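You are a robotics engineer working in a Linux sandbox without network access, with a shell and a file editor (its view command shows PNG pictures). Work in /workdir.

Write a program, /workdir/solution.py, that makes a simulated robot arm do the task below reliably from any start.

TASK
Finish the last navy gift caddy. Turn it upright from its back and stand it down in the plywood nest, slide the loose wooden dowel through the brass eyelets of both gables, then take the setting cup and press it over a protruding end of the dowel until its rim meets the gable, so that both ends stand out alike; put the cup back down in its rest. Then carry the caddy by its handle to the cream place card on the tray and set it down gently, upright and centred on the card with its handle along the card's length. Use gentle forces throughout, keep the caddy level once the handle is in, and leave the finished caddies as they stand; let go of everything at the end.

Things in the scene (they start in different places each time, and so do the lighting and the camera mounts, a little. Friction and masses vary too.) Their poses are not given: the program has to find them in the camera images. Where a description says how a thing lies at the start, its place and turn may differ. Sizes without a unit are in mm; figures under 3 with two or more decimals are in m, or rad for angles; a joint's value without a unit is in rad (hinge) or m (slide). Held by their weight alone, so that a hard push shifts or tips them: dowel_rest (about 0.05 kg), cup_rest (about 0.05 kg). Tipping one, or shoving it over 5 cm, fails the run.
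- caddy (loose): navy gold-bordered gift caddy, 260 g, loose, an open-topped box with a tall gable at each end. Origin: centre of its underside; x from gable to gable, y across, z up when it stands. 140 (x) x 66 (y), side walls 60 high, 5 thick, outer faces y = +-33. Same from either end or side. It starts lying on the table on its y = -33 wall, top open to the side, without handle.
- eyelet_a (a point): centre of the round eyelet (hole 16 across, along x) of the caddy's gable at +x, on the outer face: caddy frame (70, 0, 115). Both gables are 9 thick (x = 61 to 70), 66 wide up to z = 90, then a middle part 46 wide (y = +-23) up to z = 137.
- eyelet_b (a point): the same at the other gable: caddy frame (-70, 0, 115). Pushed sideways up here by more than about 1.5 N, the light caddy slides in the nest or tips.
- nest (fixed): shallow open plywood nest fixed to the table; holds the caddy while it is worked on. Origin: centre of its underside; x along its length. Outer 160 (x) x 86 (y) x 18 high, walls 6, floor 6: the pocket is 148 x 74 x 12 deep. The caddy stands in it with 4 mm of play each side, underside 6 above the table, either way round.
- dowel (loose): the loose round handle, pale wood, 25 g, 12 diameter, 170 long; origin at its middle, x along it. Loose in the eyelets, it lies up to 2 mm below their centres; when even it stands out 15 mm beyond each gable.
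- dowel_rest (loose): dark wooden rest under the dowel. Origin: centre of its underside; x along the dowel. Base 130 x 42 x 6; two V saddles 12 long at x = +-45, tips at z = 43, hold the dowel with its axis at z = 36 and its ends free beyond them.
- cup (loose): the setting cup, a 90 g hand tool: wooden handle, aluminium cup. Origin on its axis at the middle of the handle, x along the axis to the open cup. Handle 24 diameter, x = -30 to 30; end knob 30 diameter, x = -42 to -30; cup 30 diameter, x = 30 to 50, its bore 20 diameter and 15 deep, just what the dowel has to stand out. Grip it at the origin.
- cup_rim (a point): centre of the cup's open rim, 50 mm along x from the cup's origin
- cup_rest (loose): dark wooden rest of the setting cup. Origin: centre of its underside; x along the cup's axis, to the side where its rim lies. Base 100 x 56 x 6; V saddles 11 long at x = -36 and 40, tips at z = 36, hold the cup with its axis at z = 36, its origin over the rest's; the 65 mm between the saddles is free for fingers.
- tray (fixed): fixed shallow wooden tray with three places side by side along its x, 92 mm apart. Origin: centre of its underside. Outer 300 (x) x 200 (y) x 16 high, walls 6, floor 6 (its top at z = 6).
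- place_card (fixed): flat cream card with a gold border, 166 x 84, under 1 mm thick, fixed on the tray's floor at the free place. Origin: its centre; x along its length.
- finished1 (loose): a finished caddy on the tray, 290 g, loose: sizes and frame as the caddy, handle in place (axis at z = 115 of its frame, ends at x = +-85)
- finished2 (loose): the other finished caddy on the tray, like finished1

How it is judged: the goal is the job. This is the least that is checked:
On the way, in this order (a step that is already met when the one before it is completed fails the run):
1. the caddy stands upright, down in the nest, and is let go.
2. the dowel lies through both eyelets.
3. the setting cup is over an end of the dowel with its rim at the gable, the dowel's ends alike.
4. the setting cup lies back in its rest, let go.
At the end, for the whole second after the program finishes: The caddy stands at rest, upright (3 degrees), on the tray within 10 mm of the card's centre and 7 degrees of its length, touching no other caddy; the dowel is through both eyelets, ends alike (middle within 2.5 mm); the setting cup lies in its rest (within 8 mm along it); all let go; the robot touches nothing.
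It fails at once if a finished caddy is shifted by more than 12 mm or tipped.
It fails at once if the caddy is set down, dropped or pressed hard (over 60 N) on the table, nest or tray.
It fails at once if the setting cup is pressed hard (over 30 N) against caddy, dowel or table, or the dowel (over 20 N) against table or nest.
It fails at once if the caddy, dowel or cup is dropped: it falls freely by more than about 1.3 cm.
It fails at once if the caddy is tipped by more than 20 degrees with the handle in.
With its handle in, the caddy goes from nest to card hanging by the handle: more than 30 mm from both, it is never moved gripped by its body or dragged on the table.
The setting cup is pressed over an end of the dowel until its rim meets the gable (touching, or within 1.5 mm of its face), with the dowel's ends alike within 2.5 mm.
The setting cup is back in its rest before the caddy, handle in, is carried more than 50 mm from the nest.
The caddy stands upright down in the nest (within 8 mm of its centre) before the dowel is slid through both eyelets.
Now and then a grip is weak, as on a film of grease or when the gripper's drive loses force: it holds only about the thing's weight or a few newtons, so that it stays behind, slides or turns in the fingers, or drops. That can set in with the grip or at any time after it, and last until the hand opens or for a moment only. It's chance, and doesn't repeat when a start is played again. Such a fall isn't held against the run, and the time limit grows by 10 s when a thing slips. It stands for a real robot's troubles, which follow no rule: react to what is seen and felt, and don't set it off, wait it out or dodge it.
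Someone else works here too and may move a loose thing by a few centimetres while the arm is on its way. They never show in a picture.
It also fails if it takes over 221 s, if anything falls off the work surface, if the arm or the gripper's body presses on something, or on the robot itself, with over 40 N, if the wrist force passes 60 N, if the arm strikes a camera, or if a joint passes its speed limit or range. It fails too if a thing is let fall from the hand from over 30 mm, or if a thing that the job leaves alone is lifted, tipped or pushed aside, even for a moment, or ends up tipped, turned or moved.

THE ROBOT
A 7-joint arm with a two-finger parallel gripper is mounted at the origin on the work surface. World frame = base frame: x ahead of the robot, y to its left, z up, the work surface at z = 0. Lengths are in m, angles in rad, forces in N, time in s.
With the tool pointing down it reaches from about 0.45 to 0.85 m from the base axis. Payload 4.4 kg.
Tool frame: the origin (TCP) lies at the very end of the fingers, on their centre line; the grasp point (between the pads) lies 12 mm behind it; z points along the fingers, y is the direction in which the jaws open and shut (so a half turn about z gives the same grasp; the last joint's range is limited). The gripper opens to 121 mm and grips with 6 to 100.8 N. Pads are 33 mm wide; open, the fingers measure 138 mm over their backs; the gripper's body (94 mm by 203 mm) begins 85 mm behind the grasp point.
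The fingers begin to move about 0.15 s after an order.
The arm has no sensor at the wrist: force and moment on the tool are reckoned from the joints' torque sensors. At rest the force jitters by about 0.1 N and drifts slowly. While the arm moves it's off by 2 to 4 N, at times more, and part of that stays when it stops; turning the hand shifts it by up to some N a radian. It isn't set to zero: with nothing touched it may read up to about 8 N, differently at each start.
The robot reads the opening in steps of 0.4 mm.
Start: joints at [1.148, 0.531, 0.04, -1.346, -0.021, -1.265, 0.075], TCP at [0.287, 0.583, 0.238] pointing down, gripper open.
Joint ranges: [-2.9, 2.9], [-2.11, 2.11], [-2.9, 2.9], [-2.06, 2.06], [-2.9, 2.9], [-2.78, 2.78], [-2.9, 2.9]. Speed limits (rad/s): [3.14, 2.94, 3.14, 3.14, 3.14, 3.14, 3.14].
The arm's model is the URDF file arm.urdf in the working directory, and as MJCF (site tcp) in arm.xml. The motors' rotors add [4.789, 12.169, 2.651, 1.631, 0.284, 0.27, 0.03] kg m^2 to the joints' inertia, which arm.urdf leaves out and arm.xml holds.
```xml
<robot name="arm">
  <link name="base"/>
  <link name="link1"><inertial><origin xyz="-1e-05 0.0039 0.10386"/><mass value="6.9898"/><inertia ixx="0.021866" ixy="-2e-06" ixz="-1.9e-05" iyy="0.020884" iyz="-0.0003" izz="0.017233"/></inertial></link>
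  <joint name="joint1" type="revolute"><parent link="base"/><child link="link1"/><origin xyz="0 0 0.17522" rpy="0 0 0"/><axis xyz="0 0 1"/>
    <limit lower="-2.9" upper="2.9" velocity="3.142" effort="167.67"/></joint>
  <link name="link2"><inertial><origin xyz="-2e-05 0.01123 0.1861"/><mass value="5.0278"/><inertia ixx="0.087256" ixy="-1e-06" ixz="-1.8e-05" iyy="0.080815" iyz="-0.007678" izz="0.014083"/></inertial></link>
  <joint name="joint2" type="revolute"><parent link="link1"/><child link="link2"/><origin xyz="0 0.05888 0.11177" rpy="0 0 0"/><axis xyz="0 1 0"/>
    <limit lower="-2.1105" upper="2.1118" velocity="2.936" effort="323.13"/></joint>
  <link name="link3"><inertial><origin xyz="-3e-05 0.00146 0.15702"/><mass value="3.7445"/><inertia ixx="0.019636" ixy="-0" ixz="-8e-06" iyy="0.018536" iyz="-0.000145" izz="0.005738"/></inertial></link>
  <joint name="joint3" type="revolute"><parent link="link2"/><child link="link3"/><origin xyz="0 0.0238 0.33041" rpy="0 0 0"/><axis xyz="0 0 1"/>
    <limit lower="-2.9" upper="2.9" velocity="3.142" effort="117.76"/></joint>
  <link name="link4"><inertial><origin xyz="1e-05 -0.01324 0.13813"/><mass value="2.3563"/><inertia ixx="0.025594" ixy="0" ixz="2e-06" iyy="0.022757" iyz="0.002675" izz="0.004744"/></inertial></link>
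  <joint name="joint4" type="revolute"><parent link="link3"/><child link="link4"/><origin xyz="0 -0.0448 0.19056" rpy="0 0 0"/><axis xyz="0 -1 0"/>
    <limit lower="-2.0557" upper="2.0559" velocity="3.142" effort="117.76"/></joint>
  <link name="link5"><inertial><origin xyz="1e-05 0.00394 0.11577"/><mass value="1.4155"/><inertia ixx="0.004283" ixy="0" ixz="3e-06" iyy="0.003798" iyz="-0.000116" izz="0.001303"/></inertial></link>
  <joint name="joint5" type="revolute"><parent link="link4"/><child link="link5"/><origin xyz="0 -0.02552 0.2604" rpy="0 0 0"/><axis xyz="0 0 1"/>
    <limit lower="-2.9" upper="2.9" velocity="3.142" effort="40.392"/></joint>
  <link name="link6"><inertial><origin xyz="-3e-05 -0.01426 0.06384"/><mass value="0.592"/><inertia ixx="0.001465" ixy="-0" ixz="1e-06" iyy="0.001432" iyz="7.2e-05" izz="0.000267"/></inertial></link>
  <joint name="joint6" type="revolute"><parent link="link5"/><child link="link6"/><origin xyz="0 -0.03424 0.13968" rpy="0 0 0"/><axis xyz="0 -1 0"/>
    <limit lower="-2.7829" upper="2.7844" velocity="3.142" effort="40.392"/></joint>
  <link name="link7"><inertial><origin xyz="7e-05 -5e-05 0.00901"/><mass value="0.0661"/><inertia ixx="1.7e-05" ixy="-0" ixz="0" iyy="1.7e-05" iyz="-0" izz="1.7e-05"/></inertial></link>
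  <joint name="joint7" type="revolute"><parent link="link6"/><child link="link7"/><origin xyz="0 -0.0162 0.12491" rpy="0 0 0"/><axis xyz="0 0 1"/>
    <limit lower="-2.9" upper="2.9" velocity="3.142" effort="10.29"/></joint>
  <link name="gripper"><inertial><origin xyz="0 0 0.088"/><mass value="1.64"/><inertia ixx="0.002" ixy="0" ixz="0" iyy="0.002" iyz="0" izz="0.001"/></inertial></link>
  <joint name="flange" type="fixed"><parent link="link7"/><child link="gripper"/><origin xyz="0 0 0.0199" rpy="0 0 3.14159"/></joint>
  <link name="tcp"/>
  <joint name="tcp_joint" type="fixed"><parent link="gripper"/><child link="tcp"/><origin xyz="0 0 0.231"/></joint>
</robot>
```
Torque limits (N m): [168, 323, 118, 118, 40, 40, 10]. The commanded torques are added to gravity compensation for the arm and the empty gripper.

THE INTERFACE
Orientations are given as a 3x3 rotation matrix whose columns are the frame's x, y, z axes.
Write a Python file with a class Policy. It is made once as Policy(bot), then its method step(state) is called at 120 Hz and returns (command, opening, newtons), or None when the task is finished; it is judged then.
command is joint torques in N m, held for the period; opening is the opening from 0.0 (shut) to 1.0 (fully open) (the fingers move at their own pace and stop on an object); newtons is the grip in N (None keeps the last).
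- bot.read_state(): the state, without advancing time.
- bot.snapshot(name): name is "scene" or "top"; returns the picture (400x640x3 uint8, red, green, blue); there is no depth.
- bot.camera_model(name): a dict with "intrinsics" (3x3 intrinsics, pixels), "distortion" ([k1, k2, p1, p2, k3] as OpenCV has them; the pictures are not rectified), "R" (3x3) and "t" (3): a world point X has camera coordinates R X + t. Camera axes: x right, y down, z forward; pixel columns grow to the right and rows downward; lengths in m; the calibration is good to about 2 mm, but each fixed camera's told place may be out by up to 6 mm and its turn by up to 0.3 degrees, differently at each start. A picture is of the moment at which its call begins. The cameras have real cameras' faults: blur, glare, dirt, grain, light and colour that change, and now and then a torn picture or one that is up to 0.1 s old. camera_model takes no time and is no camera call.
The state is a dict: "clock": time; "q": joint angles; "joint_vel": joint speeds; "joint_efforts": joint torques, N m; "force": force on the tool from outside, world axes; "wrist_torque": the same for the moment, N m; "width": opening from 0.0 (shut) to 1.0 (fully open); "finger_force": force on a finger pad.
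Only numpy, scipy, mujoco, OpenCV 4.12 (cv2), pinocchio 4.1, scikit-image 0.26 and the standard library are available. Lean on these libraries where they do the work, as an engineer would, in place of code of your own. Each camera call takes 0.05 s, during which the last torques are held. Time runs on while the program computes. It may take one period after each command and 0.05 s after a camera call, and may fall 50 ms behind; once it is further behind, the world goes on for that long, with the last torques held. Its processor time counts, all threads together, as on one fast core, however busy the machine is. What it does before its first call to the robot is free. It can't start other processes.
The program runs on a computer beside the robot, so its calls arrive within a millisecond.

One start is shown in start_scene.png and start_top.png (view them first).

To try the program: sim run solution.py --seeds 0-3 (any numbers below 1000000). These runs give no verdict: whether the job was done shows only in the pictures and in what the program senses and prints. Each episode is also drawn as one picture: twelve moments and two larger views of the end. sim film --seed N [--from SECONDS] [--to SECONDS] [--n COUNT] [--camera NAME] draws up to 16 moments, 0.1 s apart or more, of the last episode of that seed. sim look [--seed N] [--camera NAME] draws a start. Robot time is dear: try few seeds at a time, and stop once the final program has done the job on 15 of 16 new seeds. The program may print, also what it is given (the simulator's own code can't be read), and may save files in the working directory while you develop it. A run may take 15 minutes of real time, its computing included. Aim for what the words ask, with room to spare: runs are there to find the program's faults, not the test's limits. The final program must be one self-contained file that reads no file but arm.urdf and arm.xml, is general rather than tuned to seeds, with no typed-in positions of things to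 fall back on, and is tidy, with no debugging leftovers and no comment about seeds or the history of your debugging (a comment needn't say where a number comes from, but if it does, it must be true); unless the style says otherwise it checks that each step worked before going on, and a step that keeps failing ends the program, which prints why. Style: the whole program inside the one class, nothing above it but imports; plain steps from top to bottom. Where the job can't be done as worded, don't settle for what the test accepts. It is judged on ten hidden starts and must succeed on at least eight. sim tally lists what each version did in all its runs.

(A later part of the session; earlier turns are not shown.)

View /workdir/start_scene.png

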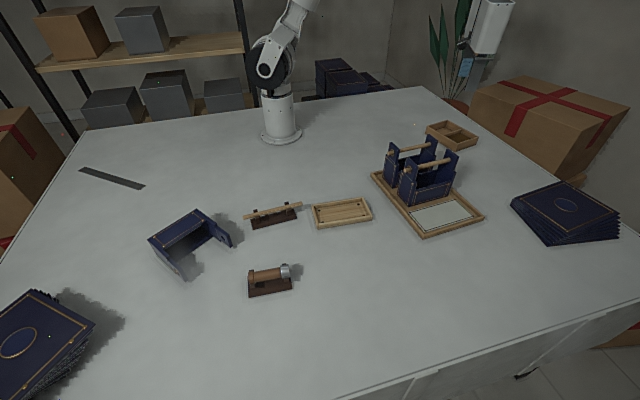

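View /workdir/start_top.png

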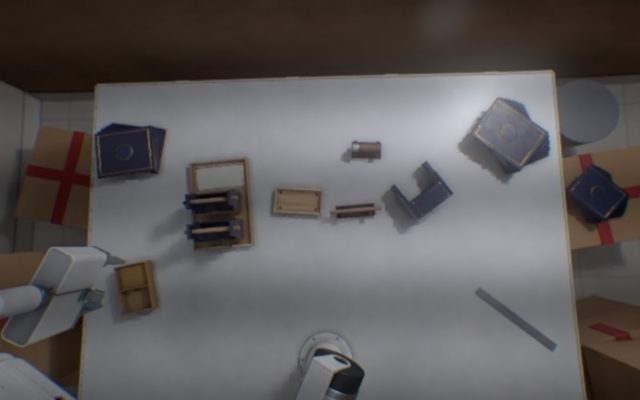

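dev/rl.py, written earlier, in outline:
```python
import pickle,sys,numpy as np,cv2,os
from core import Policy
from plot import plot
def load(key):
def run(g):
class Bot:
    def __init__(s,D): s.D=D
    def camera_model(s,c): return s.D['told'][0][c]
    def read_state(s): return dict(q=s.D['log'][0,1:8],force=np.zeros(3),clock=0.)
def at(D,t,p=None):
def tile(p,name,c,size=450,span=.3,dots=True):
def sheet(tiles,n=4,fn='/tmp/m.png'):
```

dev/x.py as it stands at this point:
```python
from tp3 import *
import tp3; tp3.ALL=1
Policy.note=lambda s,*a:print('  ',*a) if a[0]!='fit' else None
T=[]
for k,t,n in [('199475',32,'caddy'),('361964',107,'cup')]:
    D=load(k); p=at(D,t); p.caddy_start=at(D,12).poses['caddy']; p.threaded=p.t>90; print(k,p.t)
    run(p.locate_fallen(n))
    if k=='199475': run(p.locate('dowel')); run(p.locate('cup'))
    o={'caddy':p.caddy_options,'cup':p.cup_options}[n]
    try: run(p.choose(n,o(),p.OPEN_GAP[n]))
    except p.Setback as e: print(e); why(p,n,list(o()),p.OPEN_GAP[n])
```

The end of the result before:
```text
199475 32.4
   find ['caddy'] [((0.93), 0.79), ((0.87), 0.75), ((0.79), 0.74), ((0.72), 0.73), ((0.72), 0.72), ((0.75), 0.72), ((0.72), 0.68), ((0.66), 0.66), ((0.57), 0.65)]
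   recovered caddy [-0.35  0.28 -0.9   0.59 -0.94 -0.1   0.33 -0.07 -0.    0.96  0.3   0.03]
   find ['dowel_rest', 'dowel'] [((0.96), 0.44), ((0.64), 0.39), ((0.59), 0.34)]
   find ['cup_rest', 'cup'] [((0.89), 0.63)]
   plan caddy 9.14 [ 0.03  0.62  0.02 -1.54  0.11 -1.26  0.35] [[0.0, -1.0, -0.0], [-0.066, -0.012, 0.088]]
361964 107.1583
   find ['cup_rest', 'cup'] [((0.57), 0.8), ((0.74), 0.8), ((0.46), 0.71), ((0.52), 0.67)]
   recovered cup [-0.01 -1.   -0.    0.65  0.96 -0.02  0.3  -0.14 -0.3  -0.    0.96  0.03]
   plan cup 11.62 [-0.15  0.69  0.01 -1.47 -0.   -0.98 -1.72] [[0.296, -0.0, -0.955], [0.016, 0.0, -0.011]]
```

```bash
cd /workdir/dev; python - <<'E'
import json
json.dump({
'527392':[['caddy',2,.5,.3,20,0],['cup',3,.2,.3,34,0]],
'146909':[['caddy',4,.7,.3,20,0],['handle',2,.5,.3,20,0]],
'389814':[['dowel',3,.3,.06,12.2,1],['handle',3,1.0,.3,20,0]],
'505626':[['caddy',3,.8,.10,9.6,1],['dowel',7,.8,.06,12.2,1]]},open('inject.json','w'))
E
cd ..; time sim run dev/dbg.py --seeds 10-13
```

```text
seed 10: ran (123.01 s)
  peaks (forces smoothed over 0.04 s; joint_speed as a share of its limit): {'wrist_N': 6.75, 'joint_speed': 0.66}
  printed:
    KEY 527392
    INJECT ['caddy', 2, 0.5, 0.3, 20, 0] 17.6
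    18.0 s: trying to stand the caddy in the nest, but the caddy slipped in the fingers.
    INJECT ['cup', 3, 0.2, 0.3, 34, 0] 76.0
    76.3 s: trying to set the dowel with the cup, but the cup slipped in the fingers.
    121.7 s: the finished caddy stands on the card.
seed 11: ran (144.88 s)
  peaks (forces smoothed over 0.04 s; joint_speed as a share of its limit): {'wrist_N': 5.09, 'joint_speed': 0.66}
  printed:
    KEY 146909
    INJECT ['caddy', 4, 0.7, 0.3, 20, 0] 29.9
    30.1 s: trying to stand the caddy in the nest, but the caddy slipped in the fingers.
    62.1 s: trying to slide the dowel through the eyelets, but the dowel slipped in the fingers.
    110.3 s: trying to put the cup back, but the cup does not lie in its rest.
    INJECT ['handle', 2, 0.5, 0.3, 20, 0] 121.9
    122.1 s: trying to carry the caddy to the card, but the caddy slipped in the fingers.
    143.6 s: the finished caddy stands on the card.
seed 12: ran (93.68 s, 0.05 s of it while the program computed)
  peaks (forces smoothed over 0.04 s; joint_speed as a share of its limit): {'wrist_N': 6.28, 'joint_speed': 0.65}
  printed:
    KEY 389814
    INJECT ['dowel', 3, 0.3, 0.06, 12.2, 1] 40.5
    INJECT ['handle', 3, 1.0, 0.3, 20, 0] 79.0
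    79.2 s: trying to carry the caddy to the card, but the caddy slipped in the fingers.
    85.5 s: trying to carry the caddy to the card, but the caddy is not to be seen.
    89.0 s: trying to carry the caddy to the card, but the caddy is not to be seen.
    92.4 s: trying to carry the caddy to the card, but the caddy is not to be seen.
    Stopped: could not carry the caddy to the card in 4 attempts.
seed 13: ran (100.71 s, 0.05 s of it while the program computed)
  peaks (forces smoothed over 0.04 s; joint_speed as a share of its limit): {'wrist_N': 7.54, 'joint_speed': 0.65}; upsets: ['caddy was moved 32 mm at 12.4 s']
  printed:
    KEY 505626
    INJECT ['caddy', 3, 0.8, 0.1, 9.6, 1] 26.8
    33.7 s: trying to stand the caddy in the nest, but the caddy catches on something.
    INJECT ['dowel', 7, 0.8, 0.06, 12.2, 1] 55.8
    99.4 s: the finished caddy stands on the card.
seed 10 drawn, picture: /workdir/pics/film_48_10.png
seed 11 drawn, picture: /workdir/pics/film_48_11.png
seed 12 drawn, picture: /workdir/pics/film_48_12.png
seed 13 drawn, picture: /workdir/pics/film_48_13.png
4 run

real	3m17.115s
user	0m0.027s
sys	0m0.005s
```

```bash
cd /workdir; T=105 python dev/rl.py 146909 | head -22; echo; T=39 python dev/rl.py 389814 | grep -E "fit dowel 3|find|pushed"; echo;  T=25 python dev/rl.py 505626 | head -40; python dev/rl.py 505626 c 24 45; cat > dev/x.py <<'E'
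from rl import *
T=[]
for k,t,n in [('146909',110.2,'cup'),('389814',84,'caddy'),('505626',31,'caddy'),('505626',40,'caddy'),('146909',999,'caddy'),('527392',84,'cup')]:
    D=load(k); p=at(D,t); T+=[tile(p,n,c,span=.4) for c in p.CAMERAS]
sheet(T)
E
python dev/x.py; sim film --seed 12 --from 78.8 --to 81 --n 12 --camera scene
```

View /tmp/m.png

```text
105.3 fit caddy 3 0.972 0.371 137 [-0.99  0.08  0.   -0.   -0.    5.35]
105.3 fit dowel 1 0.932 0.000 73 [0.7 0.  0.  0.  0.  0. ]
105.3 handle 0.000 0.702
105.3 DONE set the dowel with the cup
105.4 fit cup_rest 3 1.000 0.103 88 [-0.05 -0.27  0.    0.    0.    0.22]
108.5 set down cup 0.385
110.3 fit cup 3 nan nan 0 [ 0. -0. -0.  0.  0.  0.]
115.4 fit cup 3 0.461 0.764 107 [  0.08  -0.05   0.02  19.08  -0.   -61.68]
115.4 fit cup 6 0.472 1.871 110 [  -3.31    1.35    2.03   -2.78 -200.74   74.47]
115.5 fit cup_rest 3 0.946 2.313 180 [ -4.94   1.51   0.     0.     0.   -20.26]
115.5 fit cup 3 0.673 1.545 102 [  -0.36    3.01    0.11  -33.63    0.   -108.71]
115.6 fit cup 6 0.767 1.196 109 [ 2.22 -2.96  4.8  -2.65 94.41 54.93]
115.6 fit cup 3 0.628 1.621 100 [ -4.39  -0.24  -1.36 -18.84  -0.    60.89]
115.7 fit cup 6 0.918 1.410 111 [  -3.24   -2.23    3.34  -10.47 -246.6  -167.1 ]
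115.7 fit cup_rest 3 0.621 0.994 179 [ -0.79  -2.49   0.     0.     0.   -19.4 ]
115.8 fit cup_rest 6 0.634 0.245 175 [ -0.55   0.5   -0.21  23.31 -10.38   2.23]
115.8 fit cup 3 0.412 0.996 127 [ -3.25  -0.     1.    -5.77  -0.   -18.66]
115.9 fit cup 6 0.477 1.271 130 [  2.7    3.     5.25  -0.69  84.66 -23.59]
115.9 find ['cup_rest', 'cup'] [((0.46), 0.74), ((0.95), 0.72), ((0.72), 0.71), ((0.87), 0.7), ((0.62), 0.69), ((0.43), 0.67)]
115.9 recovered cup [-0.19 -0.98  0.    0.67  0.98 -0.19  0.   -0.18  0.    0.    1.    0.04]
115.9 fit cup_rest 3 1.000 0.205 72 [-0.24 -0.54  0.    0.    0.   -1.39]
116.0 fit caddy 3 0.940 0.049 242 [-0.05 -0.    0.    0.    0.   -2.78]

39.4 fit dowel 3 1.000 0.036 56 [ 1.02 -0.04 -0.17 -0.    0.44 -0.11]
42.2 fit dowel 3 0.988 0.207 103 [  0.58  -0.03  -0.1    0.   -14.97   3.82]
44.2 pushed -0.384
46.5 fit dowel 3 1.000 0.576 72 [  2.79  -0.05  -0.2   -0.   -26.38   6.74]
48.5 pushed -0.386
54.7 find ['cup_rest', 'cup'] [((0.8), 0.54)]
62.3 pushed 0.308
63.3 pushed 1.822
74.1 find ['caddy', 'dowel'] [((0.94), 0.35), ((0.43), 0.28), ((0.3), 0.25)]
85.5 find ['caddy', 'dowel'] [((0.29), 0.36), ((0.3), 0.33), ((0.42), 0.32), ((0.37), 0.31), ((0.3), 0.3), ((0.33), 0.3), ((0.3), 0.29), ((0.32), 0.28), ((0.29), 0.28), ((0.27), 0.27), ((0.32), 0.25), ((0.27), 0.24)]
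89.0 find ['caddy', 'dowel'] [((0.31), 0.36), ((0.32), 0.33), ((0.42), 0.32), ((0.37), 0.3), ((0.34), 0.3), ((0.28), 0.29), ((0.31), 0.28), ((0.32), 0.28), ((0.3), 0.27), ((0.24), 0.27), ((0.29), 0.24), ((0.32), 0.24)]
92.4 find ['caddy', 'dowel'] [((0.31), 0.36), ((0.31), 0.33), ((0.42), 0.32), ((0.38), 0.31), ((0.33), 0.3), ((0.3), 0.3), ((0.28), 0.29), ((0.32), 0.28), ((0.31), 0.28), ((0.26), 0.27), ((0.28), 0.25), ((0.32), 0.25)]

31.8 fit caddy 3 0.739 2.271 66 [  0.    -9.9   -5.87 -75.96  -0.03   0.  ]
41.0 fit caddy 3 0.698 0.395 117 [ 0.89 -0.47  0.08 -1.6  -0.   17.72]
41.0 fit caddy 6 0.976 1.934 75 [ 10.14  -2.09  -4.   -12.8  -86.79  94.48]
41.1 fit caddy 3 0.579 0.442 124 [  1.07  -0.25   0.05   0.    -2.63 -12.96]
41.1 fit caddy 6 0.934 1.245 104 [   0.71   -9.89   -2.98 -191.      1.58   20.07]
41.2 fit caddy 3 0.965 1.898 94 [ -4.59  -1.64   0.     0.     0.   112.11]
41.2 fit caddy 3 0.595 1.390 109 [-3.66  0.87 -0.18 -0.    2.48 12.25]
41.3 fit caddy 6 0.971 3.225 95 [   0.98  -11.71   -3.9  -188.15   -1.76   -3.54]
41.4 fit caddy 3 0.800 3.235 108 [-6.26  6.78  0.    0.    0.    6.49]
41.4 fit caddy 6 0.969 0.942 79 [ 0.59 -1.86  4.59 11.96 -1.78  1.43]
41.5 fit caddy 3 0.541 2.592 138 [ -4.75  -0.73   2.37  -0.   108.06  33.43]
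41.5 fit caddy 6 0.537 1.025 141 [ -0.33  -3.33  -0.77 -91.05   7.99   0.33]
41.5 fit caddy 3 0.466 0.425 177 [-1.2   0.23 -0.75 -0.   18.27  5.65]
41.6 fit caddy 6 0.471 1.633 128 [ -5.61  -5.67   1.04  49.27  53.76 -35.7 ]
41.6 fit caddy 3 0.807 1.878 103 [-0.53  1.71 -0.05 -8.7  -0.   96.42]
41.7 fit caddy 6 0.967 2.101 75 [ 10.57   0.94  -3.98   7.19 -89.92  16.03]
41.8 fit caddy 3 0.447 1.162 104 [-1.48  0.    4.51  0.   36.61  0.  ]
41.8 fit caddy 6 0.568 0.915 146 [ -1.16  -0.32  -1.16 -33.66 -19.22 -86.23]
41.8 find ['caddy'] [((0.93), 0.88), ((0.88), 0.87), ((0.96), 0.84), ((0.92), 0.82), ((0.92), 0.82), ((0.54), 0.78), ((0.47), 0.78), ((0.92), 0.77), ((0.52), 0.77)]
41.8 recovered caddy [-0.2   0.98  0.01  0.58 -0.98 -0.2  -0.01  0.09 -0.   -0.01  1.    0.01]
41.9 fit dowel_rest 3 0.985 0.030 265 [ 0.04 -0.02  0.    0.    0.    1.5 ]
41.9 find ['dowel_rest', 'dowel'] [((0.98), 0.8)]
42.0 fit dowel 1 0.975 0.001 163 [0. 0. 0. 0. 0. 0.]
42.1 fit cup_rest 3 0.925 0.042 164 [-0.01  0.07  0.    0.    0.    2.65]
42.1 find ['cup_rest', 'cup'] [((0.92), 0.77)]
42.1 DONE stand the caddy in the nest
44.6 plan dowel 5.010 [ 0.11  0.68 -0.59 -1.69  0.46 -0.92  0.82] [[0.0, 0.0, -1.0], [-0.079, -0.0, -0.012]]
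48.4 fit dowel_rest 3 1.000 1.844 116 [ 4.95 -0.35  0.    0.    0.   -0.7 ]
48.4 fit dowel_rest 3 1.000 5.213 111 [-15.21  -3.61   0.     0.     0.    -0.71]
48.5 fit dowel_rest 3 0.474 0.771 116 [ 2.03 -2.67  0.    0.    0.    0.77]
48.5 find ['dowel_rest', 'dowel'] [((1.0), 0.47), ((1.0), 0.38), ((0.47), 0.37)]
48.5 fit dowel 1 1.000 0.084 70 [-0.22  0.    0.    0.    0.    0.  ]
48.5 moved dowel True 0.275
50.0 gap 11.212 29.998
50.9 fit dowel 3 0.985 0.063 68 [-0.77  0.    0.16  0.    2.65 -0.  ]
53.0 fit dowel 3 0.988 0.149 83 [-0.43 -0.    0.21 -0.    4.82 -0.  ]
55.0 fit caddy 2 0.968 0.035 77 [ 0.16 -0.    0.08  0.   -1.21 -0.01]
55.0 pushed -0.024
57.3 fit dowel 3 0.969 0.394 64 [ 1.36  0.   -0.44 -0.   11.16  0.  ]
59.3 fit caddy 2 0.969 1.165 49 [-2.99  0.   -0.04  0.    0.54  0.  ]
picture: /workdir/pics/part_2_12.png
```

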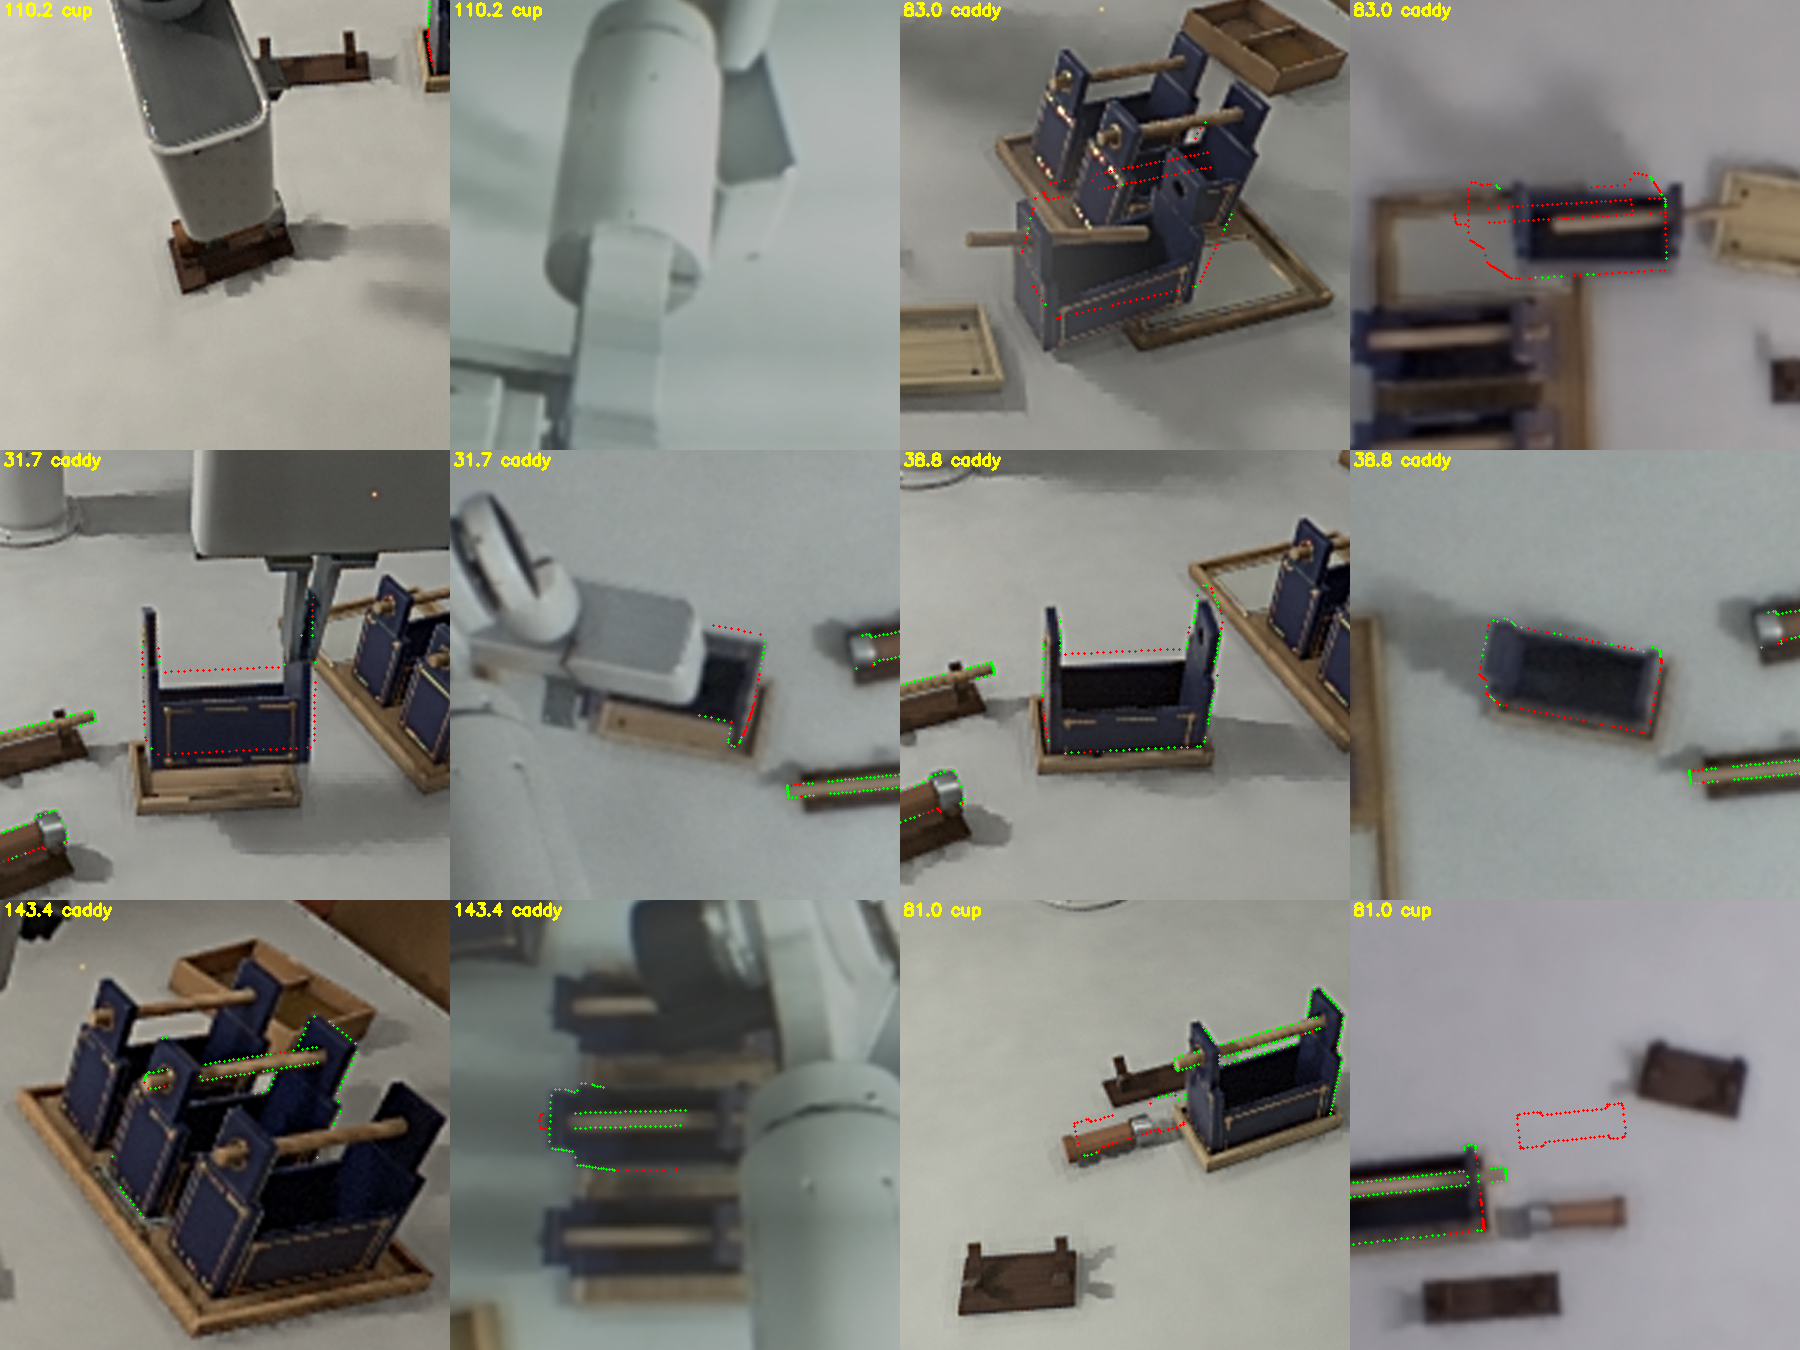

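```bash
cd /workdir/dev; cat > st.py <<'E'
from rl import *
import glob,re
keys=sys.argv[1:] or '538986 161582 967969 502723 649311 601204 527392 146909 389814 505626'.split()
LOG=[]; Policy.note=lambda s,*a:LOG.append(a)
for k in keys:
    D=load(k); p=None; o=[]
    for v in D['view']:
        if not v['held']: continue
        n=next(iter(v['held'])); p=at(D,v['t'],p); p.threaded=len(v['held'])>1; p.look=lambda:iter(())
        before=p.hand()@p.held[n]; tip=[.085*np.sign(p.offset(p.hand(),before)@np.linalg.inv(p.hand())[:3,:3]@before[:3,0]),0,0]
        run(p.sits_well(n)); a=LOG[-1]; tw=a[6]
        if n=='dowel': o.append(f'D{a[3]:.2f}/{a[4]:.1f}[{(before[:3,:3]@(tw[:3]+np.cross(tw[3:],tip)))[2]:.1f}]')
        else: o.append(f'{n[:2]}{a[3]:.2f}/{a[4]:.1f}')
    print(k,*o)
    p=at(D,999,p); P=dict(p.poses); o=[]
    for n in('caddy','finished1','finished2'):
        p.poses=dict(P)
        if n!='caddy': p.poses['caddy'],p.poses[n]=P[n],P['caddy']
        p.poses['dowel']=p.poses['caddy']
        try: o.append(f"{run(p.measure_handle())*1e3*np.sign(p.poses['caddy'][1,0]):.1f} ({LOG[-3][3]:.2f},{LOG[-2][3]:.2f})")
        except p.Setback: o.append('x')
    print('      even:',*o)
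E
OMP_NUM_THREADS=1 python st.py
```

```text
538986 ca0.65/0.6 ca0.97/0.1 D0.95/0.4[-0.2] D0.85/0.5[-0.5] D0.93/0.1[-0.6] D0.99/0.6[-0.3] D0.96/0.0[-0.2] cu0.97/0.4 cu0.79/0.4 cu0.79/0.4 cu0.96/0.5 ca0.84/0.4
      even: 3.3 (0.95,0.92) 4.2 (0.81,0.72) 3.2 (0.90,0.87)
161582 ca0.87/0.1 ca0.99/0.1 D0.99/0.1[-0.5] D1.00/0.1[-0.6] D0.97/0.1[-0.6] D0.98/0.1[-0.5] D1.00/0.0[-0.1] cu1.00/0.2 cu0.91/0.3 cunan/nan ca0.77/0.1
      even: 1.1 (0.92,0.86) 2.5 (0.88,0.79) 2.6 (0.95,0.92)
967969 ca0.81/0.0 ca0.95/1.9 D0.88/5.0[-29.9] D0.92/0.0[-0.3] D0.96/0.2[-0.4] D0.94/0.1[-0.5] D0.97/0.1[-0.5] D0.96/0.0[-0.1] cu0.98/0.3 cu0.93/0.2 cu0.87/0.3 ca0.87/0.0
      even: 1.0 (0.92,0.88) 2.4 (0.91,0.79) 3.2 (0.89,0.84)
502723 ca0.98/0.1 ca0.99/0.3 D1.00/0.2[0.3] D0.94/0.2[-0.2] D0.93/0.2[-0.2] D1.00/0.1[-0.4] D1.00/0.0[-0.2] cu0.64/0.3 cu0.91/0.5 cunan/nan ca0.79/0.3
      even: 1.2 (0.88,0.79) 3.4 (0.92,0.96) 1.1 (0.99,0.99)
649311 ca0.91/0.1 ca1.00/0.3 D0.97/0.3[-1.1] D0.85/0.4[-0.2] D0.92/0.0[-0.0] D0.81/0.6[0.2] Dnan/nan[0.0] cu0.88/0.2 cu0.77/0.3 cu0.93/0.6 ca0.78/0.1
      even: 1.9 (0.87,0.93) 2.6 (0.81,0.79) 0.7 (0.89,0.86)
601204 ca0.72/0.2 ca1.00/0.0 D0.97/0.1[0.2] D0.95/0.2[-0.8] D0.88/0.2[-0.7] D1.00/0.2[-0.2] D0.97/0.0[-0.1] cu0.97/0.9 cu0.76/0.4 cu1.00/0.1 ca0.77/0.2
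      even: 1.0 (0.93,0.93) 2.4 (0.81,0.70) 1.3 (0.92,0.92)
527392 ca0.94/0.1 ca0.78/0.0 ca0.89/0.3 D0.95/0.0[-0.2] D0.96/0.2[-0.7] D0.93/0.2[-0.7] D1.00/0.2[-0.2] D0.97/0.0[0.1] cu0.92/0.4 cunan/nan cunan/nan cu0.92/0.3 ca0.78/0.2
      even: 0.8 (0.91,0.83) 1.5 (0.96,0.94) 1.3 (0.97,0.95)
146909 ca0.72/0.2 ca0.79/0.2 ca0.72/0.2 D0.86/0.2[-0.5] D0.96/0.0[-0.3] D0.94/0.1[-0.5] D0.97/0.1[-0.3] D0.94/0.1[0.1] cunan/nan cu1.00/0.3 cunan/nan ca0.87/0.1 ca0.87/0.0
      even: 0.1 (0.85,0.80) 0.8 (0.87,0.77) 2.4 (0.92,0.90)
389814 ca0.84/0.3 ca0.96/0.2 D1.00/0.0[-0.1] D0.99/0.2[-1.4] D0.94/0.1[-0.6] D1.00/0.6[-2.5] D0.93/0.4[-2.4] cu1.00/0.2 cu0.95/0.3 cu0.95/0.2 cu1.00/0.3 ca0.81/0.1
      even: x 2.9 (0.85,0.82) 1.0 (0.83,0.90)
505626 ca0.90/0.5 ca0.74/2.3 D0.99/0.1[-0.1] D0.99/0.1[-0.2] D0.99/0.1[-0.2] D0.97/0.4[-1.4] D0.96/0.3[-1.3] cu1.00/0.2 cu0.88/0.2 cu1.00/0.3 ca0.85/0.3
      even: 1.3 (0.95,0.91) 4.0 (0.79,0.72) 1.2 (0.90,0.97)
```

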